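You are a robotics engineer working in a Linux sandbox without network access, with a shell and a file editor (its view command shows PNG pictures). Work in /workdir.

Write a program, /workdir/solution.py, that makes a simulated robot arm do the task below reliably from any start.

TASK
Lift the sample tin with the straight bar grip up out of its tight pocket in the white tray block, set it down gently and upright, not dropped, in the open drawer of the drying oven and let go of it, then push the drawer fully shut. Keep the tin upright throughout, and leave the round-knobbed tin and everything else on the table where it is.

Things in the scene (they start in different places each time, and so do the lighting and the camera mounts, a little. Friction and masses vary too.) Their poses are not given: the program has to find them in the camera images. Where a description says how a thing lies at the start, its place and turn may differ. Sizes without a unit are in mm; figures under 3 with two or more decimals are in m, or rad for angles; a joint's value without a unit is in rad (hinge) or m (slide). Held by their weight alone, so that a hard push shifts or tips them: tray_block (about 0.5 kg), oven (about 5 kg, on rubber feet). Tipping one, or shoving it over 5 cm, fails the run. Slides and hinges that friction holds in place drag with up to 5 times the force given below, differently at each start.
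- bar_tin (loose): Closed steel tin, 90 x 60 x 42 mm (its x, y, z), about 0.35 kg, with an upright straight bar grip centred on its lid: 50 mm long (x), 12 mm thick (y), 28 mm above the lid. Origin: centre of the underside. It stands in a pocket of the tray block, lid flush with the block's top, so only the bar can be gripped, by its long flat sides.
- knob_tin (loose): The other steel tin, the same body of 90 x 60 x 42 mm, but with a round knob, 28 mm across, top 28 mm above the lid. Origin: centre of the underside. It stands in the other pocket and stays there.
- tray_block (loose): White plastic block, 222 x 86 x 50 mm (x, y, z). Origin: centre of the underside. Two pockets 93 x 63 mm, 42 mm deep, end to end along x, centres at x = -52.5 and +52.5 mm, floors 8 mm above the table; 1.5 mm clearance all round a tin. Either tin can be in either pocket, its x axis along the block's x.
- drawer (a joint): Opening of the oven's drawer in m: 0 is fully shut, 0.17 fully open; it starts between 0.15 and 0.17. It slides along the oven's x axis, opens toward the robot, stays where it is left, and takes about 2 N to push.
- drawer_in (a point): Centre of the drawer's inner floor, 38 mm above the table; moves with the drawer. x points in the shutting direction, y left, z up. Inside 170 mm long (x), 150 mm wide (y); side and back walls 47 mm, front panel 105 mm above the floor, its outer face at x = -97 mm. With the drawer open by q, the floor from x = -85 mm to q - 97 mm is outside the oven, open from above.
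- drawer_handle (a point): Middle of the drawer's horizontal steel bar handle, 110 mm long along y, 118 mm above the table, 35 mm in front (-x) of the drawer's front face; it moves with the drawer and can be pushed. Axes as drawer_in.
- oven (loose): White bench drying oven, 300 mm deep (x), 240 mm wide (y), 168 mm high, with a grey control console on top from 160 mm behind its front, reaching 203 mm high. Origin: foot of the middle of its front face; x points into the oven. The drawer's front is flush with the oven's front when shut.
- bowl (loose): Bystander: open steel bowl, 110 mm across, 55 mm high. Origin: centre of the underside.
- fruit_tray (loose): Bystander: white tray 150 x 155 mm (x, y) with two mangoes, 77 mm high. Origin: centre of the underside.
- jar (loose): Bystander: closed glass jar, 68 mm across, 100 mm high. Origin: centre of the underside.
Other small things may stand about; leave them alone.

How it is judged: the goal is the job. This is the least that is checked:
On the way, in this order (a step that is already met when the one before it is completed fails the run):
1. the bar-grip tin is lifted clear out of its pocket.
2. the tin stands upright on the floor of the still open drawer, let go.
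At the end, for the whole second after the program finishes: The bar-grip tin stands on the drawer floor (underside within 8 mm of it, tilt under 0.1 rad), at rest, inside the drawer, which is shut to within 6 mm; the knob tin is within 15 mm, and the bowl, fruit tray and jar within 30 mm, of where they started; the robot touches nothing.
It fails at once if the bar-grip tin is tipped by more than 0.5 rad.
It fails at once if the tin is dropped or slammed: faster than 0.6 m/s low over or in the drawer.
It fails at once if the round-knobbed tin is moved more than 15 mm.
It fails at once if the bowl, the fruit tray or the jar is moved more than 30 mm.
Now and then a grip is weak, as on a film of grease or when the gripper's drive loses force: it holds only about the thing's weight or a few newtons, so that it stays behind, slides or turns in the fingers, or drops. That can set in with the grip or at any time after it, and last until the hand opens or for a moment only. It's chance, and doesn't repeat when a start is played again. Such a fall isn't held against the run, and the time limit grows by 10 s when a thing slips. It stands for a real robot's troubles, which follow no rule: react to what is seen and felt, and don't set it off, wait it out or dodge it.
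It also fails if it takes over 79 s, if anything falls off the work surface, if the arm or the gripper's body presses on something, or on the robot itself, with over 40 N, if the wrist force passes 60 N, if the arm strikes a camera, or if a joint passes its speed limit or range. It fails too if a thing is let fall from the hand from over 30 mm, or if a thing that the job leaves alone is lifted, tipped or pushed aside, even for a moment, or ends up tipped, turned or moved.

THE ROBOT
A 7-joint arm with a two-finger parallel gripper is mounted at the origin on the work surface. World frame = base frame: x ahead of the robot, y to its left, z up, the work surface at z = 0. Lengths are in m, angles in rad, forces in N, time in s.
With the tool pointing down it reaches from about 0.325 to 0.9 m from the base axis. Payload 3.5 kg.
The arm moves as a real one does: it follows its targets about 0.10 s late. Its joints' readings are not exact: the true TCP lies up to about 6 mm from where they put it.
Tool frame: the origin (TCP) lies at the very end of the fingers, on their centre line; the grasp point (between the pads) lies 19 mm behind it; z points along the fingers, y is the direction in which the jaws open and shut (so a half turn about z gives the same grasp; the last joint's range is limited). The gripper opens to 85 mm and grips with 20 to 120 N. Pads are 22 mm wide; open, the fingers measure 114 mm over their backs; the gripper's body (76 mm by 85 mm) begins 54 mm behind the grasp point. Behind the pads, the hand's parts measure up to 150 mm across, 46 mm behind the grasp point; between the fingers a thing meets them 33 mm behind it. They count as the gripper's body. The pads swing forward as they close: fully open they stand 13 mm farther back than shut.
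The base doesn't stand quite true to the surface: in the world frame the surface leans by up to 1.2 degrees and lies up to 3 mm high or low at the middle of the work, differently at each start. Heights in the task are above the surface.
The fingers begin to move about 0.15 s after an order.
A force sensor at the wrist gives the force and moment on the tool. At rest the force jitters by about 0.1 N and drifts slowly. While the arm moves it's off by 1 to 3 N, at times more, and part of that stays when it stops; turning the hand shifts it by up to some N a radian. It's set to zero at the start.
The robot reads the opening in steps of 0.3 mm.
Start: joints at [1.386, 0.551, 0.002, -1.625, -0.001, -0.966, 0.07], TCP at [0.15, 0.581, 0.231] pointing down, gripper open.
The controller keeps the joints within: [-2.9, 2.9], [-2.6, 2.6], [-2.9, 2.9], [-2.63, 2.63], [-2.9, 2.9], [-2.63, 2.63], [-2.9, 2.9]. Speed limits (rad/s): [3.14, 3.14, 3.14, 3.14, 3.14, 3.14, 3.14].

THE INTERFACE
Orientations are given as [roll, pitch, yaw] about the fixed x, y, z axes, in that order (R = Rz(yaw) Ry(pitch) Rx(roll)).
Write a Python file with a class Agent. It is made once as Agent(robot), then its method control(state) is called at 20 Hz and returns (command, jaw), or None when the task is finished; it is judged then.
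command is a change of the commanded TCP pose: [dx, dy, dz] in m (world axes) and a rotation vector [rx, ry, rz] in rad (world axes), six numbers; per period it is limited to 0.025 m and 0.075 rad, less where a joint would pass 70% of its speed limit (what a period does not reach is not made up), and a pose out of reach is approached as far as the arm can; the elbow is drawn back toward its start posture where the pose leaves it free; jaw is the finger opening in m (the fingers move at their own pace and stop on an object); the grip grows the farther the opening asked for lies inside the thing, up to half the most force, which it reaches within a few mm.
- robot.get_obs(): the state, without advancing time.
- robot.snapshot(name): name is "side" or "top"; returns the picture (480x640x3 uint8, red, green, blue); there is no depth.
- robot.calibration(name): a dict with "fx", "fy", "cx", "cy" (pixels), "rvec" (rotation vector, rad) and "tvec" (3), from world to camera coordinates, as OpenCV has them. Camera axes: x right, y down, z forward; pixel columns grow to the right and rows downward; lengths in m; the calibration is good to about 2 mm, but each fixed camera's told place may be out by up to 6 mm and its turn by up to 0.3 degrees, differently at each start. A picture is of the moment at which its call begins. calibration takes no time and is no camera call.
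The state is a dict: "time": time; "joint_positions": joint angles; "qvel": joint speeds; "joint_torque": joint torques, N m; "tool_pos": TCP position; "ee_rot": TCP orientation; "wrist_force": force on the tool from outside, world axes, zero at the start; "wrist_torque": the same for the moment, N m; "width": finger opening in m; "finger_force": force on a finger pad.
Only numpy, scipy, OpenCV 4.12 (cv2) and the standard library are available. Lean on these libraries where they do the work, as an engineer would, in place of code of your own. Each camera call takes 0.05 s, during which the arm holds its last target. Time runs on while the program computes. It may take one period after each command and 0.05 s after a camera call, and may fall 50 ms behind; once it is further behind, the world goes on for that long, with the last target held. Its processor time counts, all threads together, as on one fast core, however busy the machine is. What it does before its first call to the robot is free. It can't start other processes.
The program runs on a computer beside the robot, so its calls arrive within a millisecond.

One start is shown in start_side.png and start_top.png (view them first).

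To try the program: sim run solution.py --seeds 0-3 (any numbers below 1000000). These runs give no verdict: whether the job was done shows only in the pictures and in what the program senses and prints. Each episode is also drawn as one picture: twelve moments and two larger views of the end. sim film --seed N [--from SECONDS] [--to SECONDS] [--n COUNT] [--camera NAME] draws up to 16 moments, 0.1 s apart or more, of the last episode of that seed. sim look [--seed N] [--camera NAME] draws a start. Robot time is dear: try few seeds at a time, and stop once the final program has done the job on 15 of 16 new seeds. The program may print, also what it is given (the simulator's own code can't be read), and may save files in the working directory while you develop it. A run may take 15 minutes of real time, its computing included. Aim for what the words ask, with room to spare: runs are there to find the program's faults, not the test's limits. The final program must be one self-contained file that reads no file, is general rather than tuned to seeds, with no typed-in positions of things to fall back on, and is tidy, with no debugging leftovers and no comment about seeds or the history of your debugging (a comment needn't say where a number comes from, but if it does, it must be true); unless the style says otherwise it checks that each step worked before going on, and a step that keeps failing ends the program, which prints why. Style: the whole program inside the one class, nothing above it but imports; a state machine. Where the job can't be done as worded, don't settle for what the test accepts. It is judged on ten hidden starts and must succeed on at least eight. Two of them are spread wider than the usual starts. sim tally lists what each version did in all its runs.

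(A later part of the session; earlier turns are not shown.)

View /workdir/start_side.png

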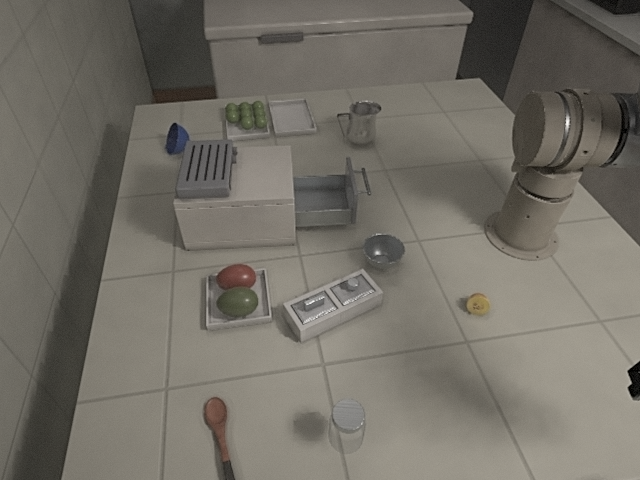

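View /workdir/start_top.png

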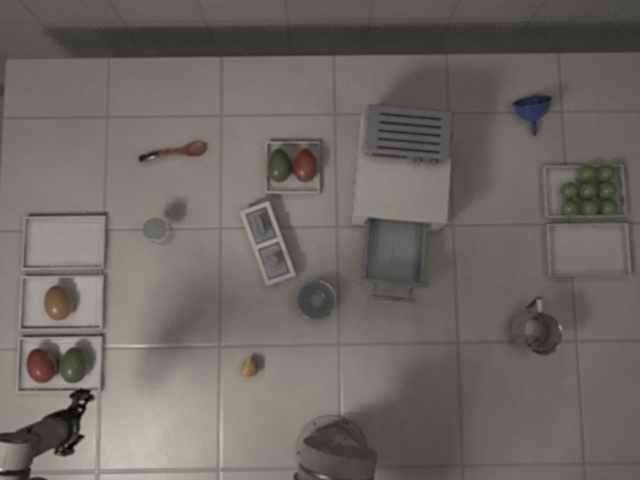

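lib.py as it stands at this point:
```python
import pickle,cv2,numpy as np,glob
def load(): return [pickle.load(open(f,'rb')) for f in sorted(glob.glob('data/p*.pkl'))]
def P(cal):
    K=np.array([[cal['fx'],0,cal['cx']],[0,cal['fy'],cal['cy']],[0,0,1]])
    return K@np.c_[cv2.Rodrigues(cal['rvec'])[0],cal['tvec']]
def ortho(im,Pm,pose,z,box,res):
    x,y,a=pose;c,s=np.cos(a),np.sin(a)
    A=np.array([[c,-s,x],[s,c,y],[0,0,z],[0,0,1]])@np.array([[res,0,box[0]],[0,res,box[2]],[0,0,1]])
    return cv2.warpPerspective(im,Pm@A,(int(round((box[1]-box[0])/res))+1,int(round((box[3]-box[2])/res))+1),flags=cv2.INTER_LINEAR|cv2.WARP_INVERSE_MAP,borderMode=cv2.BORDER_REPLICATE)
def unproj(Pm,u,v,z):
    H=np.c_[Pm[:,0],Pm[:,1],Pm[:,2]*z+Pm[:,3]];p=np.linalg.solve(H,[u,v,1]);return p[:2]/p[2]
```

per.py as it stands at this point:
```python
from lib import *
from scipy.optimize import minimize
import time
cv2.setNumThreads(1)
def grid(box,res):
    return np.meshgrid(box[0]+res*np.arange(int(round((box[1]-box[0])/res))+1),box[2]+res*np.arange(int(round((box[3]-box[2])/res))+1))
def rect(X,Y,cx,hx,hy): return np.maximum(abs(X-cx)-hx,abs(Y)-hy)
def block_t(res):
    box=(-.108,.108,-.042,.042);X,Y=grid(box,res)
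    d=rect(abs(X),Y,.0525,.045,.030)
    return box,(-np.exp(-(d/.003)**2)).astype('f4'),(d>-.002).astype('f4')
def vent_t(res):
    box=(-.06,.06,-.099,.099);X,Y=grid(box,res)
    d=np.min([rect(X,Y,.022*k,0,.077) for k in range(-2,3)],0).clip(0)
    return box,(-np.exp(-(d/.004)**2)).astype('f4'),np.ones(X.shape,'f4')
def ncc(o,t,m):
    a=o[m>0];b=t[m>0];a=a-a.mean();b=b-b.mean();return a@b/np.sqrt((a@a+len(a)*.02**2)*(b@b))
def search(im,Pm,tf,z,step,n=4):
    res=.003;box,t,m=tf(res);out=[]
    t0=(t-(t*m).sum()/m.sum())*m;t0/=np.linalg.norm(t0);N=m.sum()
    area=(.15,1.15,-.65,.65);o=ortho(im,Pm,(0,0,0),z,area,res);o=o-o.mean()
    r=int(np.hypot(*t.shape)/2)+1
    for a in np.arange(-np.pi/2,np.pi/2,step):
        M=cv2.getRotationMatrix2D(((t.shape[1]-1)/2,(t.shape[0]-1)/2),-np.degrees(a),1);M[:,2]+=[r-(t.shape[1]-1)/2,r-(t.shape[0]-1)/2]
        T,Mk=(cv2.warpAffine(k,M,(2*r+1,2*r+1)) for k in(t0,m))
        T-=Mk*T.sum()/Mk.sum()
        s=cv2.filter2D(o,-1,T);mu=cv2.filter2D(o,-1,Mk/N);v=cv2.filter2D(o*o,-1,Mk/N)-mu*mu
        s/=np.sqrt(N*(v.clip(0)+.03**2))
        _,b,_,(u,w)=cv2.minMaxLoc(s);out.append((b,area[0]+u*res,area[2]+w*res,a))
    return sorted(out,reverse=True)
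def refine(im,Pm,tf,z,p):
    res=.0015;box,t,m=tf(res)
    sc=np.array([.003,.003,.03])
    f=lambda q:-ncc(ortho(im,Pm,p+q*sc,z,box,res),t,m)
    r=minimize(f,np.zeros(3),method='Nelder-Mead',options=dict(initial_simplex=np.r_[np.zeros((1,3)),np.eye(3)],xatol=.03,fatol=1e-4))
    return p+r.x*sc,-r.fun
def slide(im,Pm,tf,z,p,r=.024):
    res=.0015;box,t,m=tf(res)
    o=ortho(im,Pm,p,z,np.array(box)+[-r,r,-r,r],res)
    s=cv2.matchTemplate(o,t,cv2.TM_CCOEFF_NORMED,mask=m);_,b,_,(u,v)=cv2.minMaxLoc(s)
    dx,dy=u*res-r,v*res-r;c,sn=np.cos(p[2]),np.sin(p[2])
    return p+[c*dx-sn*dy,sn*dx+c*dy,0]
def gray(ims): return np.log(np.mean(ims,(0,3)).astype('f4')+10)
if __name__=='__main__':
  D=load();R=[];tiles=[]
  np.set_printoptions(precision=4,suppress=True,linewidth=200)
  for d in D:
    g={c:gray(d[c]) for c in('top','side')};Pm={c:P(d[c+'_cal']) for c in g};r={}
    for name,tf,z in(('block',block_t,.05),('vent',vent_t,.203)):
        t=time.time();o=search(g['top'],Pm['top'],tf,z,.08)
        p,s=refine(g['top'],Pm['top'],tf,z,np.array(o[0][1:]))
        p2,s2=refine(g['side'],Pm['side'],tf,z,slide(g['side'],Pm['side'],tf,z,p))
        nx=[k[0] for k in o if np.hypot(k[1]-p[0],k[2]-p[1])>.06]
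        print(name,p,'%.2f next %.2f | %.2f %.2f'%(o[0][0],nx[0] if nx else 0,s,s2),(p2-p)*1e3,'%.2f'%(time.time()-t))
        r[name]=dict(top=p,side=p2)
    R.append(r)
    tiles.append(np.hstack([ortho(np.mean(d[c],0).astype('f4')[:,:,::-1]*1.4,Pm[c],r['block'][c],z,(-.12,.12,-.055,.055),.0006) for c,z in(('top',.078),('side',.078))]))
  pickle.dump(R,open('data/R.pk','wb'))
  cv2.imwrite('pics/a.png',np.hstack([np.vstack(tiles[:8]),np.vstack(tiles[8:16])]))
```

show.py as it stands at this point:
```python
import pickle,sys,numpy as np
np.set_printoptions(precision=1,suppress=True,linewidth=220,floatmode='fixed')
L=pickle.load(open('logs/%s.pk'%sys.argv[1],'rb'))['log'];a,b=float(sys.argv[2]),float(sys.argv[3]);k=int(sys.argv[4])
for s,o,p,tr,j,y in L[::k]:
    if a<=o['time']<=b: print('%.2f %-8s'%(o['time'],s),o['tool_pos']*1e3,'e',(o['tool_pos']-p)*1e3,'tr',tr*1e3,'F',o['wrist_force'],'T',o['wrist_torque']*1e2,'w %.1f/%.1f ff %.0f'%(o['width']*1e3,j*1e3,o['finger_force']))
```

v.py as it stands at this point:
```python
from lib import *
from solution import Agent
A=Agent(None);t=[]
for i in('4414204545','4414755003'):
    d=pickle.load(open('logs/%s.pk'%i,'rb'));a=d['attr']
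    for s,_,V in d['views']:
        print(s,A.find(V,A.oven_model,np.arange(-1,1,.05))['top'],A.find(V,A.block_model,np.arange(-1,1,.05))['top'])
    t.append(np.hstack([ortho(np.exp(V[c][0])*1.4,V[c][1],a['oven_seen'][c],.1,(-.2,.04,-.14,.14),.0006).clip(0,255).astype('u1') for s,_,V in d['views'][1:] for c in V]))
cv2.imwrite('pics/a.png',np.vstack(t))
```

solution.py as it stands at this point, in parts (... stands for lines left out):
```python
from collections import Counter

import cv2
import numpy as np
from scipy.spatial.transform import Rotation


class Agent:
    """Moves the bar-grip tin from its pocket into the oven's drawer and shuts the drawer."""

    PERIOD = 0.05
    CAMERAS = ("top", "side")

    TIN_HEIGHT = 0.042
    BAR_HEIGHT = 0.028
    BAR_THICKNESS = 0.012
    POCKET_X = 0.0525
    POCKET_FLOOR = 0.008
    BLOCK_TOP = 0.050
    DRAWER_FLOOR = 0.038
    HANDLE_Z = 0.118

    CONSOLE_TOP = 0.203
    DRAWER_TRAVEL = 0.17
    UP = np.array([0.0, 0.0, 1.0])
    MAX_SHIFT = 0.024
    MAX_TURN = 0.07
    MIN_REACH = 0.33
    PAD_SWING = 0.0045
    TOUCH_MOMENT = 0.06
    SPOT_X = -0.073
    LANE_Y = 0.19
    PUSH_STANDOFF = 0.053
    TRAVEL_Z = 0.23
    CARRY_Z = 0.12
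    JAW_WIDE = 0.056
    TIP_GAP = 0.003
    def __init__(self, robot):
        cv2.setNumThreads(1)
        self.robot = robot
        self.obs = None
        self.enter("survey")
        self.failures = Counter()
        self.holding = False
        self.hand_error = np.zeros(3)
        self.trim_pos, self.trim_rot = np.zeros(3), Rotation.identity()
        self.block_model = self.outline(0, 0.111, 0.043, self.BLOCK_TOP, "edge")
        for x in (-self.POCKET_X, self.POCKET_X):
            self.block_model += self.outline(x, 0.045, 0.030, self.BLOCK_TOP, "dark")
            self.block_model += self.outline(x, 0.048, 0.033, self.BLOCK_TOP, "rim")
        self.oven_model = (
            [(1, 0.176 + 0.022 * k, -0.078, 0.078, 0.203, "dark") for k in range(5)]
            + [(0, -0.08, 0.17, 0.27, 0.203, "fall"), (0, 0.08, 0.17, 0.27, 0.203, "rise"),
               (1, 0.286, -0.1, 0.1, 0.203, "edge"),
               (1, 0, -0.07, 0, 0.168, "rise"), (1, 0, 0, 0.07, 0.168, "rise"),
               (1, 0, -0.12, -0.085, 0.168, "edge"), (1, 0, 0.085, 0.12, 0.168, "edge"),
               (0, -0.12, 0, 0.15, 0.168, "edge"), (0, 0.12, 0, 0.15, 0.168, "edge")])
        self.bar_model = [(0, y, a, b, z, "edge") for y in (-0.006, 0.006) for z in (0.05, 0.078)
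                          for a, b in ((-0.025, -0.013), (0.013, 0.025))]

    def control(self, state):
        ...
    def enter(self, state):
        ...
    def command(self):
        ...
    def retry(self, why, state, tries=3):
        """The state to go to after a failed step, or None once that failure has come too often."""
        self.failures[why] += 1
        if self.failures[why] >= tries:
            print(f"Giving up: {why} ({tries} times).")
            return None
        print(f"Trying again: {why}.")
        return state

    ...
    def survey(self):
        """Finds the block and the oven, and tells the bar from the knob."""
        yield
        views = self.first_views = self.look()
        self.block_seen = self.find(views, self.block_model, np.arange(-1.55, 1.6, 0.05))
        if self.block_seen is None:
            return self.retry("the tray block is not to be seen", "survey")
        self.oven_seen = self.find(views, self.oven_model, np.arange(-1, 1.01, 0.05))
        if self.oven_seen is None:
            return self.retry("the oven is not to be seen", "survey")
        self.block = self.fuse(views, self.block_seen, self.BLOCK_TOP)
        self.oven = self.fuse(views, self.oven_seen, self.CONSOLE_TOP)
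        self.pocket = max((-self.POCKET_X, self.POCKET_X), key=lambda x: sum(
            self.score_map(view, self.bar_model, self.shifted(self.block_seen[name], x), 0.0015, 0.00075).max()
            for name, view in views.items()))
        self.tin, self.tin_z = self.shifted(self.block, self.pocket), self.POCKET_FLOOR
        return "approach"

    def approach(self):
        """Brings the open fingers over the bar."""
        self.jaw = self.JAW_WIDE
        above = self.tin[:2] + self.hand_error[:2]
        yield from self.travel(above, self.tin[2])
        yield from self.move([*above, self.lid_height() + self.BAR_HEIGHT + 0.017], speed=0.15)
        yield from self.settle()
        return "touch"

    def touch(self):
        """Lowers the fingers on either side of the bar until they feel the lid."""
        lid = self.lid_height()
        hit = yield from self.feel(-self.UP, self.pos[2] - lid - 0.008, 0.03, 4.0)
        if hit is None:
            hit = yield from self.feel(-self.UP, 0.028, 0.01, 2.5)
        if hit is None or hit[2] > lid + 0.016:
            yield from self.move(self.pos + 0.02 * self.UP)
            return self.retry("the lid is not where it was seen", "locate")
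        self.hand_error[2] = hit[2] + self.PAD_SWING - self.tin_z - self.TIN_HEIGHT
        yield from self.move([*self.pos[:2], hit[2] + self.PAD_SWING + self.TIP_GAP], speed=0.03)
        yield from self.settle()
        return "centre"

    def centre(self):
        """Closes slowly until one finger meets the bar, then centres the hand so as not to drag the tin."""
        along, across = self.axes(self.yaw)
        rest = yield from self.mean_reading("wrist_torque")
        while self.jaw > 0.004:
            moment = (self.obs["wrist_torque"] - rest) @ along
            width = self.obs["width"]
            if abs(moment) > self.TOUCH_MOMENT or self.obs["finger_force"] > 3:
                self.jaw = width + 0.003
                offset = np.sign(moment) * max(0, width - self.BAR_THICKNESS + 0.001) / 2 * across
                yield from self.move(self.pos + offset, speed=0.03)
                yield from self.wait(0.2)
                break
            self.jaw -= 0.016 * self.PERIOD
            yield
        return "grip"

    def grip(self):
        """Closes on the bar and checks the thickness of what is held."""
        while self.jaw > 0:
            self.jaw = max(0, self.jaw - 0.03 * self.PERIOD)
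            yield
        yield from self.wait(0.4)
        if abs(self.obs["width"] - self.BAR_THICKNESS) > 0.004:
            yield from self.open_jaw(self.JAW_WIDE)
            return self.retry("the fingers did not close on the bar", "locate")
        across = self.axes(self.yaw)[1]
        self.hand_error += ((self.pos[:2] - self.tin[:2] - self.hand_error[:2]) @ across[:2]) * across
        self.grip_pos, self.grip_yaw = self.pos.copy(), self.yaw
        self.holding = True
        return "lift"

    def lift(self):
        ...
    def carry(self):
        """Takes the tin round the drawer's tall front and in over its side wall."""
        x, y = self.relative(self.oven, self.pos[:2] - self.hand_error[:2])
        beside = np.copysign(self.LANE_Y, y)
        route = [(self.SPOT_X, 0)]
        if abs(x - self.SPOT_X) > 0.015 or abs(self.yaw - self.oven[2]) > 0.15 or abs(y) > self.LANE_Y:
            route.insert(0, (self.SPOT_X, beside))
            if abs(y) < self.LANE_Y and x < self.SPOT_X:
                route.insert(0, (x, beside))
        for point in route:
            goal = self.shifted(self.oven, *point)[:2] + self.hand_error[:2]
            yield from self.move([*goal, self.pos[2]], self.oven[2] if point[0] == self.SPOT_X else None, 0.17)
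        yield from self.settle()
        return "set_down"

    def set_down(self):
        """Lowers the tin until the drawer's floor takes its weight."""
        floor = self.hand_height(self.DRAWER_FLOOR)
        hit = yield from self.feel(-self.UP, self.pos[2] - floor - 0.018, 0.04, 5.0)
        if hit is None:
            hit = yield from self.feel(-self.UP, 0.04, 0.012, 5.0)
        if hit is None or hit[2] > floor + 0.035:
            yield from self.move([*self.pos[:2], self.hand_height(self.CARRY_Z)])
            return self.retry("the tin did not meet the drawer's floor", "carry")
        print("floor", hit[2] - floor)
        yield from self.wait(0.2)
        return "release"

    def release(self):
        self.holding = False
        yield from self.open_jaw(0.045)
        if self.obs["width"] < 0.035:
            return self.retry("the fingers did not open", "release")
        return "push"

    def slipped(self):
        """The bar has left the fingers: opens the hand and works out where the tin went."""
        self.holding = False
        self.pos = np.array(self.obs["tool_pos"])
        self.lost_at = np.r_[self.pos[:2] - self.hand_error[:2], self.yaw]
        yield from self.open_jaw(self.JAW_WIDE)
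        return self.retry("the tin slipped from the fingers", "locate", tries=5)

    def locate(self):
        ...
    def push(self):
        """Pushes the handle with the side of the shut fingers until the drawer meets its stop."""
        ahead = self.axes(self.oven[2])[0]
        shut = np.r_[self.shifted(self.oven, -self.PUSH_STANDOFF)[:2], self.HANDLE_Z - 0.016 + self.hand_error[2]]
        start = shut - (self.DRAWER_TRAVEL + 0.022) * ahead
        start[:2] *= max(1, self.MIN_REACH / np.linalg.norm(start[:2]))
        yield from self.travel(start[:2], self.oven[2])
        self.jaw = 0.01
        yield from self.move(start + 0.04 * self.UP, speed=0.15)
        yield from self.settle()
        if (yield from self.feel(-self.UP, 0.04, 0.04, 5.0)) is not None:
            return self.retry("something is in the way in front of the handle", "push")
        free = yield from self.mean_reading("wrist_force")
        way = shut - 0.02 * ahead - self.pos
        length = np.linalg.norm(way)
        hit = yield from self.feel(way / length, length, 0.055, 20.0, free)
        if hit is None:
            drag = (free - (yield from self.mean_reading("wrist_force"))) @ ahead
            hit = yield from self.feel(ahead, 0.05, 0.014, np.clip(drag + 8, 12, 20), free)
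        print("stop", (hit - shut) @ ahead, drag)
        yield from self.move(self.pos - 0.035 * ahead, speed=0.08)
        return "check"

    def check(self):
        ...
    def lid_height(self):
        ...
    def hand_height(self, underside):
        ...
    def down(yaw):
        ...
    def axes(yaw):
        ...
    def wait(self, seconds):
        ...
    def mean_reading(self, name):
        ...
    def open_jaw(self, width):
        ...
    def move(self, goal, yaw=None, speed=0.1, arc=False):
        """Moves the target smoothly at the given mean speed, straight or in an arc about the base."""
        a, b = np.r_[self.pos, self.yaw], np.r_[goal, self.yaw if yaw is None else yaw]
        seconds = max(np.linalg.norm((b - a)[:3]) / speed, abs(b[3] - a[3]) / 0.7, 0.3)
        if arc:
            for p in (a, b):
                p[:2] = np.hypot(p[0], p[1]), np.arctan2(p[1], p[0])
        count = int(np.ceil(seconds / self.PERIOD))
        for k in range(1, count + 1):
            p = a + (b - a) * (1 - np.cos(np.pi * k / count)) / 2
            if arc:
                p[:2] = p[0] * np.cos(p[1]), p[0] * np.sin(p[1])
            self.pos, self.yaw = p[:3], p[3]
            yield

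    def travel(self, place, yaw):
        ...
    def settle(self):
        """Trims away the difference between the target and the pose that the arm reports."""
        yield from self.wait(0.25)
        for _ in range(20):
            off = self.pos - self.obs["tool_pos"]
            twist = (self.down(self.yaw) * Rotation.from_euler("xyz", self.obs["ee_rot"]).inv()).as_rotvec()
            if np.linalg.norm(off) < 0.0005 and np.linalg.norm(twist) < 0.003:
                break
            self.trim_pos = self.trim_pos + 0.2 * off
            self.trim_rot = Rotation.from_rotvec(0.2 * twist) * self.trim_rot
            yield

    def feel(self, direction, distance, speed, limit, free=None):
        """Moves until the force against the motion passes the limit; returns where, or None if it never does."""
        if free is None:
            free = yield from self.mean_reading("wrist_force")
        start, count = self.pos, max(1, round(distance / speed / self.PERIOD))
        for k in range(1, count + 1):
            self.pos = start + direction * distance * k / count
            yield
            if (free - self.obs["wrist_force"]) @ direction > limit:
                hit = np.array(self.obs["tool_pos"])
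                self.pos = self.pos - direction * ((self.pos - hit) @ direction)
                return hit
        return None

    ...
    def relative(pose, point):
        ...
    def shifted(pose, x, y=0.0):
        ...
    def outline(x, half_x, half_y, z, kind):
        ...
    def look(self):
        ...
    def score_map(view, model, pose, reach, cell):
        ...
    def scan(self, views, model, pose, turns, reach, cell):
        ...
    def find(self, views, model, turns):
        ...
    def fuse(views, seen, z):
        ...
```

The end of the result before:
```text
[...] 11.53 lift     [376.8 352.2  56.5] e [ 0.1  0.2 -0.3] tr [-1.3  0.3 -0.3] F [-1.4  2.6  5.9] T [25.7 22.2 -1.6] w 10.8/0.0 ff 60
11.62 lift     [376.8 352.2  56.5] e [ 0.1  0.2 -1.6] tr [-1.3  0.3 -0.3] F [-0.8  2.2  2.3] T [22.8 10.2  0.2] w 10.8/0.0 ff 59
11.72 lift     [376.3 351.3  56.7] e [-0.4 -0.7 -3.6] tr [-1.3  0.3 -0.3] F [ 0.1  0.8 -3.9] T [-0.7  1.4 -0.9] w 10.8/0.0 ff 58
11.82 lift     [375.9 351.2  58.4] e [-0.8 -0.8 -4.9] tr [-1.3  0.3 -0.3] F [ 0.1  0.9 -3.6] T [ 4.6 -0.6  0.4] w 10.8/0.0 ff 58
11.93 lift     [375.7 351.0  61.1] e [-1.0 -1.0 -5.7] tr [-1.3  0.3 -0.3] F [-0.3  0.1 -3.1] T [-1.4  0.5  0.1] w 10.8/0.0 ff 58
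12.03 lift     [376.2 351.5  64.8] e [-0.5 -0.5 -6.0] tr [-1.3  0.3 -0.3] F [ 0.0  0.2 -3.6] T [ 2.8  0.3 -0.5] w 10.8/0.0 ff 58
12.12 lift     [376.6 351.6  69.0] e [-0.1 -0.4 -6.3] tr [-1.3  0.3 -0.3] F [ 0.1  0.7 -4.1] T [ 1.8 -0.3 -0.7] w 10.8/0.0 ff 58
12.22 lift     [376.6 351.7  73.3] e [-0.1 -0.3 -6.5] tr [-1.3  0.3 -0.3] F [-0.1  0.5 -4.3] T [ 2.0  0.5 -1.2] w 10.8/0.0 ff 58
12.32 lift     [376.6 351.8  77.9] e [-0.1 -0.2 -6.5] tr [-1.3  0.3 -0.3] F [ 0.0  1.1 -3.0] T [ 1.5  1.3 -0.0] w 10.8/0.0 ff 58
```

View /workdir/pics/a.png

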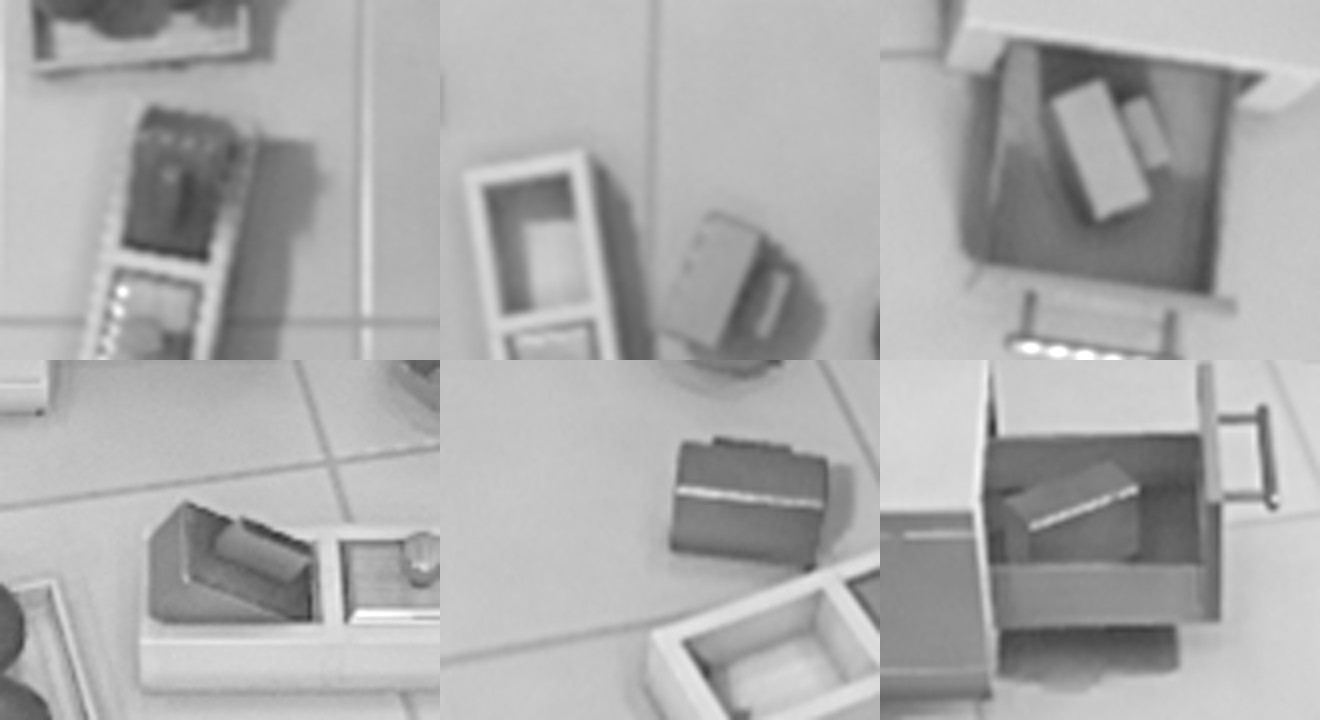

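```bash
cd /workdir; cat > solution.py <<'E'
from collections import Counter

import cv2
import numpy as np
from scipy.optimize import minimize
from scipy.spatial.transform import Rotation


class Agent:
    """Moves the bar-grip tin from its pocket into the oven's drawer and shuts the drawer.

    A state machine: each state is a generator that yields once per control period and returns
    the name of the next state, or None to end the program.

        survey > approach > touch > centre > grip > lift > carry > set_down > release > push > check
        after a slip or a missed grasp: (put_back, slipped) > locate > approach or push

    The cameras place things to within some millimetres; the wrist sensor finds the rest by touch.
    A frame is a 4 x 4 matrix from a thing's own coordinates to the world's.
    """

    PERIOD = 0.05
    UP = np.array([0.0, 0.0, 1.0])

    # The scene (m)
    TIN_HEIGHT = 0.042
    BAR_HEIGHT = 0.028
    BAR_THICKNESS = 0.012
    POCKET_X = 0.0525
    POCKET_FLOOR = 0.008
    BLOCK_TOP = 0.050
    CONSOLE_TOP = 0.203
    DRAWER_FLOOR = 0.038
    DRAWER_TRAVEL = 0.17
    HANDLE_Z = 0.118

    # The robot
    MAX_SHIFT = 0.024       # m per period
    MAX_TURN = 0.07         # rad per period
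    MIN_REACH = 0.33        # m from the base axis
    TOUCH_MOMENT = 0.06     # N m at the wrist when a finger meets the bar
    FIRM_GRIP = 45.0        # N on a pad; a sound grip gives about 60

    # The plan (m)
    TRAVEL_Z = 0.23         # fingertips, clear of everything
    CARRY_Z = 0.12          # the tin's underside, clear of the drawer's side walls and the jar
    TIP_GAP = 0.003         # between the fingertips and the lid of the held tin
    SPOT_X = -0.073         # where the tin goes, along the oven's x
    LANE_Y = 0.19           # the carried tin clears the oven this far from its centre line
    PUSH_STANDOFF = 0.053   # from the oven's front to the TCP when the drawer is shut

    def __init__(self, robot):
        cv2.setNumThreads(1)
        self.robot = robot
        self.obs = None
        self.failures = Counter()
        self.holding = False
        self.hand_error = np.zeros(3)  # the arm's reading at a place, less the cameras' reading of it
        self.trim_pos, self.trim_rot = np.zeros(3), Rotation.identity()
        self.build_models()
        self.enter("survey")

    def control(self, state):
        if self.obs is None:
            self.home, self.home_rot = np.array(state["tool_pos"]), self.down(state["ee_rot"][2])
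            self.pos, self.rot, self.jaw = self.home.copy(), self.home_rot, state["width"]
            self.sent_pos, self.sent_rot = self.home.copy(), Rotation.from_euler("xyz", state["ee_rot"])
        self.obs = state
        if self.holding:
            self.watch_grip()
        while self.state is not None:
            try:
                next(self.steps)
                return self.command(), self.jaw
            except StopIteration as end:
                self.enter(end.value)
        return None

    def enter(self, state):
        self.state = state
        self.steps = getattr(self, state)() if state else None

    def watch_grip(self):
        """Breaks off the current state when the tin is lost, or the grip fails before the tin is well up."""
        if self.obs["width"] < self.BAR_THICKNESS / 2:
            self.enter("slipped")
        elif (self.state == "lift" and self.obs["finger_force"] < self.FIRM_GRIP
              and self.pos[2] - self.grip_pos[2] < self.TIN_HEIGHT):
            self.enter("put_back")

    def command(self):
        """The step from the pose last commanded toward the target, within the controller's limits."""
        shift = self.pos + self.trim_pos - self.sent_pos
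        turn = (self.trim_rot * self.rot * self.sent_rot.inv()).as_rotvec()
        shift *= self.MAX_SHIFT / max(self.MAX_SHIFT, np.linalg.norm(shift))
        turn *= self.MAX_TURN / max(self.MAX_TURN, np.linalg.norm(turn))
        self.sent_pos, self.sent_rot = self.sent_pos + shift, Rotation.from_rotvec(turn) * self.sent_rot
        return np.r_[shift, turn]

    def retry(self, why, state, tries=3):
        """The state to go to after a failed step, or None once that failure has come too often."""
        self.failures[why] += 1
        if self.failures[why] >= tries:
            print(f"Giving up: {why} ({tries} times).")
            return None
        print(f"Trying again: {why}.")
        return state

    # ---------------------------------------------------------------- states

    def survey(self):
        """Finds the block and the oven, and tells the bar from the knob."""
        yield
        views = self.first_views = self.look()
        self.block_seen = self.find(views, self.block_model, np.arange(-1.55, 1.6, 0.05))
        if self.block_seen is None:
            return self.retry("the tray block is not to be seen", "survey")
        self.oven_seen = self.find(views, self.oven_model, np.arange(-1, 1.01, 0.05))
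        if self.oven_seen is None:
            return self.retry("the oven is not to be seen", "survey")
        self.block = self.fuse(views, self.block_seen, self.BLOCK_TOP)
        self.oven = self.fuse(views, self.oven_seen, self.CONSOLE_TOP)
        pockets = [self.frame(x, 0, self.POCKET_FLOOR) for x in (-self.POCKET_X, self.POCKET_X)]
        self.pocket = max(pockets, key=lambda pocket: sum(
            self.score_map(view, self.bar_model, self.block_seen[name] @ pocket, 0.0015, 0.00075).max()
            for name, view in views.items()))
        self.tin, self.in_pocket = self.block @ self.pocket, True
        return "approach"

    def approach(self):
        """Brings the open fingers over the bar, square to the lid."""
        self.jaw = 0.056 if self.in_pocket else 0.044
        above = self.lid() + (self.BAR_HEIGHT + 0.022) * self.tin[:3, 2]
        yield from self.travel(above, Rotation.from_matrix(self.tin[:3, :3]) * self.down(0))
        yield from self.move(above, speed=0.15)
        yield from self.settle()
        return "touch"

    def touch(self):
        """Lowers the fingers on either side of the bar until they feel the lid."""
        up, start = self.tin[:3, 2], self.pos
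        swing = self.pad_swing(self.obs["width"])
        hit = yield from self.feel(-up, (self.pos - self.lid()) @ up + swing - 0.008, 0.03, 4.0)
        if hit is None:
            hit = yield from self.feel(-up, 0.028, 0.01, 2.5)
        height = np.inf if hit is None else (hit - self.lid()) @ up + swing
        if height > 0.017:
            yield from self.move(start)
            return self.retry("the lid is not where it was seen", "locate")
        yield from self.move(self.lid() + (height + self.TIP_GAP) * up, speed=0.03)
        yield from self.settle()
        if self.in_pocket:
            self.hand_error += height * up
        return "centre"

    def centre(self):
        """Closes slowly until one finger meets the bar, then centres the hand so as not to drag the tin."""
        along, across = self.tin[:3, 0], self.tin[:3, 1]
        rest = yield from self.mean_reading("wrist_torque")
        while self.jaw > 0.004:
            moment = (self.obs["wrist_torque"] - rest) @ along
            if abs(moment) > self.TOUCH_MOMENT or self.obs["finger_force"] > 3:
                offset = np.sign(moment) * max(0, self.obs["width"] - self.BAR_THICKNESS) / 2 * across
                self.jaw = self.obs["width"] + 0.003
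                yield from self.move(self.pos + offset, speed=0.03)
                yield from self.wait(0.2)
                break
            self.jaw -= 0.016 * self.PERIOD
            yield
        return "grip"

    def grip(self):
        """Closes on the bar and checks the thickness of what is held."""
        while self.jaw > 0:
            self.jaw = max(0, self.jaw - 0.03 * self.PERIOD)
            yield
        yield from self.wait(0.3)
        width = self.obs["width"]
        if abs(width - self.BAR_THICKNESS) > 0.004:
            yield from self.open_jaw(0.056)
            if self.in_pocket and width > self.BAR_THICKNESS:
                self.pocket[0, 3] *= -1
                return self.retry("what the fingers closed on is too thick for the bar", "locate")
            return self.retry("the fingers did not close on the bar", "locate")
        if self.in_pocket:
            across = self.tin[:3, 1]
            self.hand_error += ((self.pos - self.lid()) @ across) * across
        self.grip_pos, self.holding = self.pos, True
        return "lift"

    def lift(self):
        """Draws the tin straight up, slowly at first, and levels it if it was leaning."""
        yield from self.move(self.pos + 0.03 * self.UP, speed=0.03)
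        height = max(self.hand_height(self.CARRY_Z), self.pos[2] + 0.02)
        yield from self.move([*self.pos[:2], height], speed=0.14)
        if self.tin[2, 2] < 0.999:
            yield from self.move(self.pos, self.down(self.yaw(self.tin)))
        return "carry"

    def carry(self):
        """Takes the tin round the drawer's tall front and in over its side wall."""
        x, y, _ = self.local(self.oven, self.pos - self.hand_error)
        square = self.down(self.yaw(self.oven))
        lane = np.copysign(self.LANE_Y, y)
        route = [(self.SPOT_X, 0, square)]
        if abs(x - self.SPOT_X) > 0.015 or (self.rot * square.inv()).magnitude() > 0.15 or abs(y) > self.LANE_Y:
            route.insert(0, (self.SPOT_X, lane, square))
            if abs(y) < self.LANE_Y - 0.02:
                route.insert(0, (x, lane, self.rot))
        for x, y, rot in route:
            goal = self.world(self.oven, x, y, self.hand_height(self.CARRY_Z))
            yield from self.move(goal + self.hand_error * [1, 1, 0], rot, 0.17)
        yield from self.settle()
        return "set_down"

    def set_down(self):
        """Lowers the tin until the drawer's floor takes its weight."""
        floor, start = self.hand_height(self.DRAWER_FLOOR), self.pos
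        hit = yield from self.feel(-self.UP, self.pos[2] - floor - 0.016, 0.04, 5.0)
        if hit is None:
            hit = yield from self.feel(-self.UP, 0.04, 0.012, 5.0)
        if hit is None or hit[2] > floor + 0.035:
            yield from self.move(start)
            return self.retry("the tin did not meet the drawer's floor", "carry")
        yield from self.wait(0.2)
        return "release"

    def release(self):
        """Lets go of the standing tin."""
        self.holding = False
        yield from self.open_jaw(0.045)
        if self.obs["width"] < 0.035:
            return self.retry("the fingers did not open", "release")
        return "push"

    def put_back(self):
        """Lowers a weakly held tin to where it stood, to take hold of it afresh."""
        yield from self.feel(-self.UP, self.pos[2] - self.grip_pos[2], 0.025, 5.0)
        self.holding = False
        yield from self.open_jaw(0.04)
        return self.retry("the grip is weak", "touch", tries=4)

    def slipped(self):
        """The bar has left the fingers: stops, notes where, and opens the hand."""
        self.holding = False
        self.pos = np.array(self.obs["tool_pos"])
        self.tin = self.frame(*(self.pos - self.hand_error)[:2], 0, self.obs["ee_rot"][2])
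        yield from self.open_jaw(0.044)
        return self.retry("the tin slipped from the fingers", "locate", tries=4)

    def locate(self):
        """Takes the arm out of the picture and looks for the tin near where it was last known to be."""
        views = yield from self.stand_back()
        self.in_pocket = self.pocket_unchanged(views)
        if self.in_pocket:
            self.tin = self.block @ self.pocket
            return "approach"
        tin = self.find_tin(views, self.tin)
        if tin is None:
            return self.retry("no upright tin is to be seen; it may have fallen over", "locate", tries=2)
        self.tin = tin
        x, y, z = self.local(self.oven, tin[:3, 3])
        on_drawer_floor = -0.14 < x < 0 and abs(y) < 0.055 and abs(z - self.DRAWER_FLOOR) < 0.012
        return "push" if on_drawer_floor and tin[2, 2] > np.cos(0.15) else "approach"

    def push(self):
        """Pushes the handle with the side of the shut fingers until the drawer meets its stop."""
        ahead = self.oven[:3, 0]
        shut = self.world(self.oven, -self.PUSH_STANDOFF, 0, self.HANDLE_Z - 0.016 + self.hand_error[2])
        start = shut - (self.DRAWER_TRAVEL + 0.022) * ahead
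        start[:2] *= max(1, self.MIN_REACH / np.linalg.norm(start[:2]))
        yield from self.travel(start, self.down(self.yaw(self.oven)))
        self.jaw = 0.01
        yield from self.move(start + 0.04 * self.UP, speed=0.15)
        yield from self.settle()
        if (yield from self.feel(-self.UP, 0.04, 0.04, 5.0)) is not None:
            return self.retry("something is in the way in front of the handle", "push")
        free = yield from self.mean_reading("wrist_force")
        way = shut - 0.02 * ahead - self.pos
        length = np.linalg.norm(way)
        hit = yield from self.feel(way / length, length, 0.055, 20.0, free)
        if hit is None:
            drag = (free - (yield from self.mean_reading("wrist_force"))) @ ahead
            hit = yield from self.feel(ahead, 0.055, 0.014, np.clip(drag + 8, 14, 20), free)
        yield from self.move(self.pos - 0.035 * ahead, speed=0.08)
        if hit is None or (shut - hit) @ ahead > 0.025:
            return self.retry("the drawer did not come to its stop", "push", tries=2)
        return "check"

    def check(self):
        """Confirms by sight that the drawer is shut."""
        opening = self.drawer_opening((yield from self.stand_back()))
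        if opening > 0.004:
            return self.retry("the drawer still looks open", "push", tries=2)
        print("Done: the tin is in the drawer and the drawer is shut.")
        return None

    # ---------------------------------------------------------------- geometry

    @staticmethod
    def frame(x, y, z=0.0, yaw=0.0, pitch=0.0, roll=0.0):
        matrix = np.eye(4)
        matrix[:3, :3] = Rotation.from_euler("xyz", [roll, pitch, yaw]).as_matrix()
        matrix[:3, 3] = x, y, z
        return matrix

    @staticmethod
    def yaw(frame):
        return np.arctan2(frame[1, 0], frame[0, 0])

    @staticmethod
    def world(frame, x, y, z):
        return frame[:3] @ [x, y, z, 1]

    @staticmethod
    def local(frame, point):
        return (point - frame[:3, 3]) @ frame[:3, :3]

    @staticmethod
    def down(yaw):
        return Rotation.from_euler("xyz", [np.pi, 0, yaw])

    @staticmethod
    def pad_swing(width):
        """About how far the fingertips stand behind the TCP at this opening."""
        return 0.013 * (width / 0.085) ** 2.6

    def lid(self):
        """The middle of the tin's lid, as the arm would read it."""
        return self.world(self.tin, 0, 0, self.TIN_HEIGHT) + self.hand_error

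    def hand_height(self, underside):
        """The arm's height reading that puts the held tin's underside at the given height."""
        return underside + self.TIN_HEIGHT + self.TIP_GAP + self.hand_error[2]

    # ---------------------------------------------------------------- motion

    def wait(self, seconds):
        for _ in range(round(seconds / self.PERIOD)):
            yield

    def mean_reading(self, name):
        readings = []
        for _ in range(4):
            yield
            readings.append(self.obs[name])
        return np.mean(readings, axis=0)

    def open_jaw(self, width):
        self.jaw = width
        for _ in range(20):
            yield
            if self.obs["width"] > width - 0.002:
                break

    def move(self, goal, rot=None, speed=0.1, arc=False):
        """Moves the target smoothly at the given mean speed, straight or in an arc about the base."""
        a, b, first_rot = np.array(self.pos), np.array(goal), self.rot
        turn = np.zeros(3) if rot is None else (rot * first_rot.inv()).as_rotvec()
        seconds = max(np.linalg.norm(b - a) / speed, np.linalg.norm(turn) / 0.7, 0.3)
        if arc:
            for p in (a, b):
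                p[:2] = np.hypot(p[0], p[1]), np.arctan2(p[1], p[0])
        count = int(np.ceil(seconds / self.PERIOD))
        for k in range(1, count + 1):
            share = (1 - np.cos(np.pi * k / count)) / 2
            p = a + (b - a) * share
            if arc:
                p[:2] = p[0] * np.cos(p[1]), p[0] * np.sin(p[1])
            self.pos, self.rot = p, Rotation.from_rotvec(turn * share) * first_rot
            yield

    def travel(self, place, rot):
        """Rises above everything on the table and swings to above the given place."""
        if self.pos[2] < self.TRAVEL_Z - 0.01:
            yield from self.move([*self.pos[:2], self.TRAVEL_Z], speed=0.18)
        yield from self.move([*place[:2], self.TRAVEL_Z], rot, 0.27, arc=True)

    def stand_back(self):
        """Returns to the start pose, where the arm hides nothing, and takes pictures."""
        yield from self.travel(self.home, self.home_rot)
        yield from self.wait(0.3)
        return self.look()

    def settle(self):
        """Trims away the difference between the target and the pose that the arm reports."""
        yield from self.wait(0.25)
        for _ in range(20):
            off = self.pos - self.obs["tool_pos"]
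            twist = (self.rot * Rotation.from_euler("xyz", self.obs["ee_rot"]).inv()).as_rotvec()
            if np.linalg.norm(off) < 0.0005 and np.linalg.norm(twist) < 0.003:
                break
            self.trim_pos = self.trim_pos + 0.2 * off
            self.trim_rot = Rotation.from_rotvec(0.2 * twist) * self.trim_rot
            yield

    def feel(self, direction, distance, speed, limit, free=None):
        """Moves until the force against the motion passes the limit; returns where, or None if it never does."""
        if free is None:
            free = yield from self.mean_reading("wrist_force")
        start, count = self.pos, max(1, round(distance / speed / self.PERIOD))
        for k in range(1, count + 1):
            self.pos = start + direction * distance * k / count
            yield
            if (free - self.obs["wrist_force"]) @ direction > limit:
                hit = np.array(self.obs["tool_pos"])
                self.pos = self.pos - direction * ((self.pos - hit) @ direction)
                return hit
        return None

    # ---------------------------------------------------------------- vision

    def build_models(self):
        """Describes each thing by straight lines along its x or y axis.

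        A line is (axis it runs along, place across, start, end, height, kind). Across it the picture
        shows a "dark" stripe, gets brighter ("rise") or darker ("fall"), or either of the two ("edge").
        """
        def outline(x, half_x, half_y, z, low, high):
            return [(0, -half_y, x - half_x, x + half_x, z, low), (0, half_y, x - half_x, x + half_x, z, high),
                    (1, x - half_x, -half_y, half_y, z, low), (1, x + half_x, -half_y, half_y, z, high)]

        self.block_model = outline(0, 0.111, 0.043, self.BLOCK_TOP, "edge", "edge")
        for x in (-self.POCKET_X, self.POCKET_X):
            self.block_model += outline(x, 0.045, 0.030, self.BLOCK_TOP, "dark", "dark")
            self.block_model += outline(x, 0.048, 0.033, self.BLOCK_TOP, "fall", "rise")

        console, deck = self.CONSOLE_TOP, 0.168
        vents = [(1, 0.176 + 0.022 * k, -0.078, 0.078, console, "dark") for k in range(5)]
        self.oven_model = vents + [
            (0, -0.08, 0.17, 0.27, console, "fall"), (0, 0.08, 0.17, 0.27, console, "rise"),
            (1, 0.286, -0.1, 0.1, console, "edge"),
            (1, 0, -0.07, 0, deck, "rise"), (1, 0, 0, 0.07, deck, "rise"),
            (1, 0, -0.12, -0.085, deck, "edge"), (1, 0, 0.085, 0.12, deck, "edge"),
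            (0, -0.12, 0, 0.15, deck, "edge"), (0, 0.12, 0, 0.15, deck, "edge")]
        self.handle_model = outline(-0.035, 0.005, 0.055, self.HANDLE_Z, "edge", "edge")

        lid, top = self.TIN_HEIGHT, self.TIN_HEIGHT + self.BAR_HEIGHT
        self.bar_model = [(0, y, start, end, z, "edge") for y in (-0.006, 0.006) for z in (lid, top)
                          for start, end in ((-0.025, -0.013), (0.013, 0.025))]
        self.tin_model = (outline(0, 0.045, 0.030, lid, "edge", "edge") + outline(0, 0.025, 0.006, top, "edge", "edge")
                          + outline(0, 0.045, 0.030, 0, "edge", "edge") + outline(0, 0.025, 0.006, lid, "edge", "edge")[:2])

    def look(self):
        """Each camera's view: its log brightness, averaged over three pictures, and its projection matrix."""
        views = {}
        for name in ("top", "side"):
            grey = np.mean([cv2.cvtColor(self.robot.snapshot(name), cv2.COLOR_RGB2GRAY) for _ in range(3)], axis=0)
            cal = self.robot.calibration(name)
            lens = np.array([[cal["fx"], 0, cal["cx"]], [0, cal["fy"], cal["cy"]], [0, 0, 1]])
            mount = np.c_[Rotation.from_rotvec(np.array(cal["rvec"])).as_matrix(), cal["tvec"]]
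            views[name] = np.log(grey + 10).astype(np.float32), lens @ mount
        return views

    @staticmethod
    def flatten(view, frame, z, low, high, cell):
        """The picture redrawn on the frame's plane at height z, from cell number low to high."""
        image, projection = view
        plane = frame @ [[cell, 0, low[0] * cell], [0, cell, low[1] * cell], [0, 0, z], [0, 0, 1]]
        return cv2.warpPerspective(image, projection @ plane, np.subtract(high, low).tolist(),
                                   flags=cv2.INTER_LINEAR | cv2.WARP_INVERSE_MAP, borderMode=cv2.BORDER_REPLICATE)

    def score_map(self, view, model, frame, reach, cell):
        """How well the model fits (at most 1) for each shift along the frame's x (columns) and y (rows)."""
        n, gap = round(reach / cell), max(1, round(0.0035 / cell))
        size = 2 * n + 1
        total = np.zeros((size, size), np.float32)
        for z in sorted({line[4] for line in model}):
            lines = [line for line in model if line[4] == z]
            ends = np.array([(at, end) if axis else (end, at) for axis, at, *span, _, _ in lines for end in span])
            low = np.round(ends.min(0) / cell).astype(int) - n - gap - 1
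            high = np.round(ends.max(0) / cell).astype(int) + n + gap + 2
            flat = self.flatten(view, frame, z, low, high, cell)
            smeared = {}
            for axis, at, start, end, _, kind in lines:
                length, middle = 2 * round((end - start) / cell / 2) + 1, (start + end) / 2
                kernel, (x, y), (du, dv) = (((1, length), (at, middle), (gap, 0)) if axis
                                            else ((length, 1), (middle, at), (0, gap)))
                if kernel not in smeared:
                    smeared[kernel] = cv2.blur(flat, kernel)
                u, v = round(x / cell) - low[0] - n, round(y / cell) - low[1] - n
                before, on, after = (smeared[kernel][v + k * dv:, u + k * du:][:size, :size] for k in (-1, 0, 1))
                if kind == "dark":
                    contrast, typical = (before + after) / 2 - on, 0.1
                else:
                    contrast, typical = (before - after if kind == "fall" else after - before), 0.25
                strength = np.abs(contrast)
                total += (strength if kind == "edge" else contrast) / (strength + typical)
        return total / len(model)

    def scan(self, views, model, frames, reach, cell):
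        """Slides the model about each frame; returns (score, best frame) for each, the best first."""
        fits = []
        for frame in frames:
            scores = sum(self.score_map(view, model, frame, reach, cell) for view in views) / len(views)
            _, best, _, place = cv2.minMaxLoc(scores)
            fits.append((best, frame @ self.frame(*(np.array(place) - len(scores) // 2) * cell)))
        return sorted(fits, key=lambda fit: -fit[0])

    def turned(self, frame, step, count):
        return [frame @ self.frame(0, 0, 0, step * k) for k in range(-count, count + 1)]

    @staticmethod
    def distinct(fits, spacing, count):
        """The frames of the best few fits that lie apart from one another."""
        frames = []
        for _, frame in fits:
            if len(frames) < count and all(np.linalg.norm(frame[:3, 3] - f[:3, 3]) > spacing for f in frames):
                frames.append(frame)
        return frames

    def find(self, views, model, yaws):
        """Searches the table for a thing; returns its frame as each camera sees it, or None."""
        top, side = [views["top"]], [views["side"]]
        rough = self.scan(top, model, [self.frame(0.6, 0, 0, yaw) for yaw in yaws], 0.5, 0.003)
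        pairs = []
        for guess in self.distinct(rough, 0.015, 5):
            top_score, top_frame = self.scan(top, model, self.turned(guess, 0.02, 2), 0.006, 0.0015)[0]
            side_score, side_frame = self.scan(side, model, [top_frame], 0.036, 0.0015)[0]
            pairs.append(((top_score + side_score) / 2, top_frame, side_frame))
        score, top_frame, side_frame = max(pairs, key=lambda pair: pair[0])
        if score < 0.35:
            return None
        return {"top": self.scan(top, model, self.turned(top_frame, 0.006, 4), 0.003, 0.00075)[0][1],
                "side": self.scan(side, model, self.turned(side_frame, 0.01, 3), 0.003, 0.00075)[0][1]}

    def fuse(self, views, seen, z):
        """One frame from both cameras': least squares on their rays and on the height z of what they saw."""
        weight = np.diag([0, 0, 1.5])
        total = weight @ [0, 0, z]
        for name, (_, projection) in views.items():
            point = self.world(seen[name], 0, 0, z)
            ray = point + np.linalg.solve(projection[:, :3], projection[:, 3])
            across = np.eye(3) - np.outer(ray, ray) / (ray @ ray)
            weight, total = weight + across, total + across @ point
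        x, y, _ = np.linalg.solve(weight, total)
        return self.frame(x, y, 0, 0.75 * self.yaw(seen["top"]) + 0.25 * self.yaw(seen["side"]))

    def drawer_opening(self, views):
        """How far the handle stands out from where it is when the drawer is shut."""
        profile = sum(self.score_map(view, self.handle_model, self.oven_seen[name], 0.03, 0.001)[24:37, :35].max(0)
                      for name, view in views.items())
        return (30 - profile.argmax()) * 0.001

    def pocket_unchanged(self, views):
        """Whether the tin's pocket looks as it did at the start, with the tin in it."""
        likeness = []
        for name, view in views.items():
            pocket = self.block_seen[name] @ self.pocket
            before = self.flatten(self.first_views[name], pocket, self.TIN_HEIGHT, (-48, -33), (49, 34), 0.001)
            now = self.flatten(view, pocket, self.TIN_HEIGHT, (-54, -39), (55, 40), 0.001)
            before, now = (cv2.GaussianBlur(patch, None, 2) for patch in (before, now))
            likeness.append(cv2.matchTemplate(now, before, cv2.TM_CCOEFF_NORMED).max())
        print("likeness", likeness)
        return min(likeness) > 0.8

    def find_tin(self, views, near):
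        """The frame of the tin, standing or leaning near the given frame, or None."""
        anchors = (self.block, self.block_seen), (self.oven, self.oven_seen)
        weights = [1 / (0.01 + np.linalg.norm((near - fused)[:2, 3])) ** 2 for fused, _ in anchors]
        pictures, changes = [], []
        for name, (image, projection) in views.items():
            offset = np.average([(seen[name] - fused)[:2, 3] for fused, seen in anchors], axis=0, weights=weights)
            agreed = projection @ self.frame(*offset)
            pictures.append((image, agreed))
            changes.append((image - self.first_views[name][0], agreed))

        levels = 0, self.DRAWER_FLOOR, self.BLOCK_TOP
        standing = [near @ self.frame(0, 0, z, yaw) for z in levels for yaw in np.arange(-0.9, 0.91, 0.1)]
        leans = [(lean, 0) for lean in (-0.5, -0.25, 0.25, 0.5)]
        leaning = [near @ self.frame(0, 0, z, yaw, *tilt[::order]) for z in np.arange(0.01, 0.07, 0.008)
                   for yaw in (-0.3, -0.15, 0, 0.15, 0.3) for tilt in leans for order in (1, -1)]

        def polish(guess, free):
            def placed(steps):
                return guess @ self.frame(*(steps @ np.diag([0.003, 0.003, 0.003, 0.05, 0.08, 0.08])[:free]))

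            def misfit(steps):
                frame = placed(steps)
                return -np.mean([self.score_map(view, self.tin_model, frame, 0, 0.0015) for view in pictures + changes])

            simplex = np.vstack([np.zeros(free), np.eye(free)])
            fit = minimize(misfit, simplex[0], method="Nelder-Mead",
                           options={"initial_simplex": simplex, "maxfev": 20 * free, "xatol": 0.2, "fatol": 0.002})
            return -fit.fun, placed(fit.x)

        fits = []
        for frames, reach, free in ((standing, 0.09, 4), (leaning, 0.045, 6)):
            rough = self.scan(changes, self.tin_model, frames, reach, 0.003)
            fits += [polish(guess, free) for guess in self.distinct(rough, 0.006, 3)]
        for s, f in fits: print("fit %.3f" % s, np.round(1e3 * (f - near)[:3, 3]), np.round(Rotation.from_matrix(f[:3, :3]).as_euler("xyz"), 2))
        score, tin = max(fits, key=lambda fit: fit[0])
        return tin if score > 0.3 else None
E
cat > tt.py <<'E'
from lib import *
import sys,time
from solution import Agent
A=Agent(None);t=[]
def prep(d):
    V=d['views'][0][2];A.look=lambda:V;g=A.survey();next(g)
    try: next(g)
    except StopIteration as e: assert e.value=='approach'
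def draw(V,f):
    r=[]
    for c in V:
        Pm=V[c][1];p=Pm@np.r_[near[:2,3],.05,1];u,v=p[:2]/p[2];u,v=round(u),round(v)
        im=cv2.cvtColor(cv2.resize(cv2.getRectSubPix(np.exp(V[c][0])*1.4,(81,81),(u,v)),None,fx=4,fy=4,interpolation=cv2.INTER_CUBIC).clip(0,255).astype('u1'),cv2.COLOR_GRAY2BGR)
        if f is not None:
          for ax,at,a,b,z,_ in A.tin_model:
            q=[Pm@f@([at,e,z,1] if ax else [e,at,z,1]) for e in(a,b)];q=[tuple(int(k) for k in (x[:2]/x[2]-[u-40,v-40])*4+2) for x in q];cv2.line(im,*q,(0,0,255) if z else (255,0,0))
        r.append(im)
    return np.vstack(r)
for i in sys.argv[1:]:
    d=pickle.load(open('logs/%s.pk'%i,'rb'));a=d['attr'];prep(d);print('==',i)
    for s,tm,V in d['views'][1:]:
        if s in('check','push'): print('opening',A.drawer_opening(V));continue
        if 'lost_at' in a: near=A.frame(*a['lost_at'][:2],0,a['lost_at'][2])
        elif s=='inspect': near=A.oven@A.frame(-.06,.02,0,.1)
        else:
            o=[l[1] for l in d['log'] if l[0]=='slipped' and l[1]['time']<tm]
            near=A.frame(*(o[-1]['tool_pos']-a['hand_error'])[:2],0,o[-1]['ee_rot'][2]) if o else A.tin@A.frame(0,0,-.008)
        if A.pocket_unchanged(V): continue
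        t0=time.time();f=A.find_tin(V,near);print(time.time()-t0);t.append(draw(V,f))
if t:
    while len(t)>5 and len(t)%5: t.append(t[0]*0)
    cv2.imwrite('pics/a.png',np.vstack([np.hstack(t[k:k+5]) for k in range(0,len(t),5)]))
E
python3 tt.py 4700103133 4699409105 4700066331 4414204545 4414755003 4699540774
```

View /workdir/pics/a.png

```text
== 4700103133
likeness [np.float32(0.584088), np.float32(0.44642222)]
fit 0.342 [-7. 23. -0.] [ 0.   0.  -0.2]
fit 0.370 [-5. 31. 42.] [ 0.    0.   -0.17]
fit 0.340 [-0. 44. 48.] [ 0.    0.   -0.31]
fit 0.360 [-9. 15. 26.] [-0.49  0.03 -0.21]
fit 0.388 [-8. 13. 37.] [-0.51 -0.06 -0.14]
fit 0.361 [-8. 20. 22.] [-0.29 -0.03 -0.17]
2.1711647510528564
== 4699409105
likeness [np.float32(-0.36247802), np.float32(0.20555109)]
fit 0.336 [-44.  86.   1.] [0.   0.   0.19]
fit 0.328 [-46.  86.  49.] [0.   0.   0.16]
fit 0.340 [-46.  87.  39.] [0.   0.   0.15]
fit 0.261 [-49.  29.  12.] [-0.5   0.04  0.15]
fit 0.255 [-44.  30.  -5.] [-0.57 -0.04  0.16]
fit 0.252 [-41.  32.  -3.] [-0.56 -0.04  0.22]
2.4203951358795166
== 4700066331
likeness [np.float32(0.16722046), np.float32(-0.14199702)]
fit 0.269 [30. -9. -2.] [0.   0.   0.34]
fit 0.280 [ 28. -10.  36.] [0.   0.   0.39]
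fit 0.257 [ 30. -17.   1.] [0.   0.   0.23]
fit 0.289 [22.  1. 44.] [-0.46 -0.02  0.16]
fit 0.315 [18. 10. 54.] [-0.19 -0.06  0.37]
fit 0.296 [22.  3. 50.] [-0.48 -0.06  0.27]
2.062091588973999
== 4414204545
likeness [np.float32(-0.43556425), np.float32(0.1488232)]
fit 0.395 [-15. -18.  38.] [ 0.    0.   -0.19]
fit 0.353 [-15. -12.  49.] [ 0.    0.   -0.15]
fit 0.301 [-14.  -4.  52.] [ 0.    0.   -0.04]
fit 0.426 [-16. -25.  42.] [-0.18 -0.02 -0.2 ]
fit 0.386 [-17. -29.  18.] [-0.25  0.01 -0.2 ]
fit 0.429 [-15. -20.  46.] [-0.18 -0.03 -0.16]
1.5815813541412354
opening 0.0
== 4414755003
likeness [np.float32(0.3922439), np.float32(0.05534723)]
fit 0.157 [-24. -63.  50.] [0.   0.   0.23]
fit 0.154 [-15. -76.  38.] [0.   0.   0.16]
fit 0.102 [-40.  29.  -0.] [0.   0.   0.37]
fit 0.132 [-32.  12.  20.] [-0.48 -0.1   0.27]
fit 0.126 [-31.   3.  10.] [-0.46 -0.04  0.28]
fit 0.129 [-33.  -2.   6.] [-0.46 -0.04  0.24]
1.361304759979248
opening 0.0
== 4699540774
opening 0.0
```

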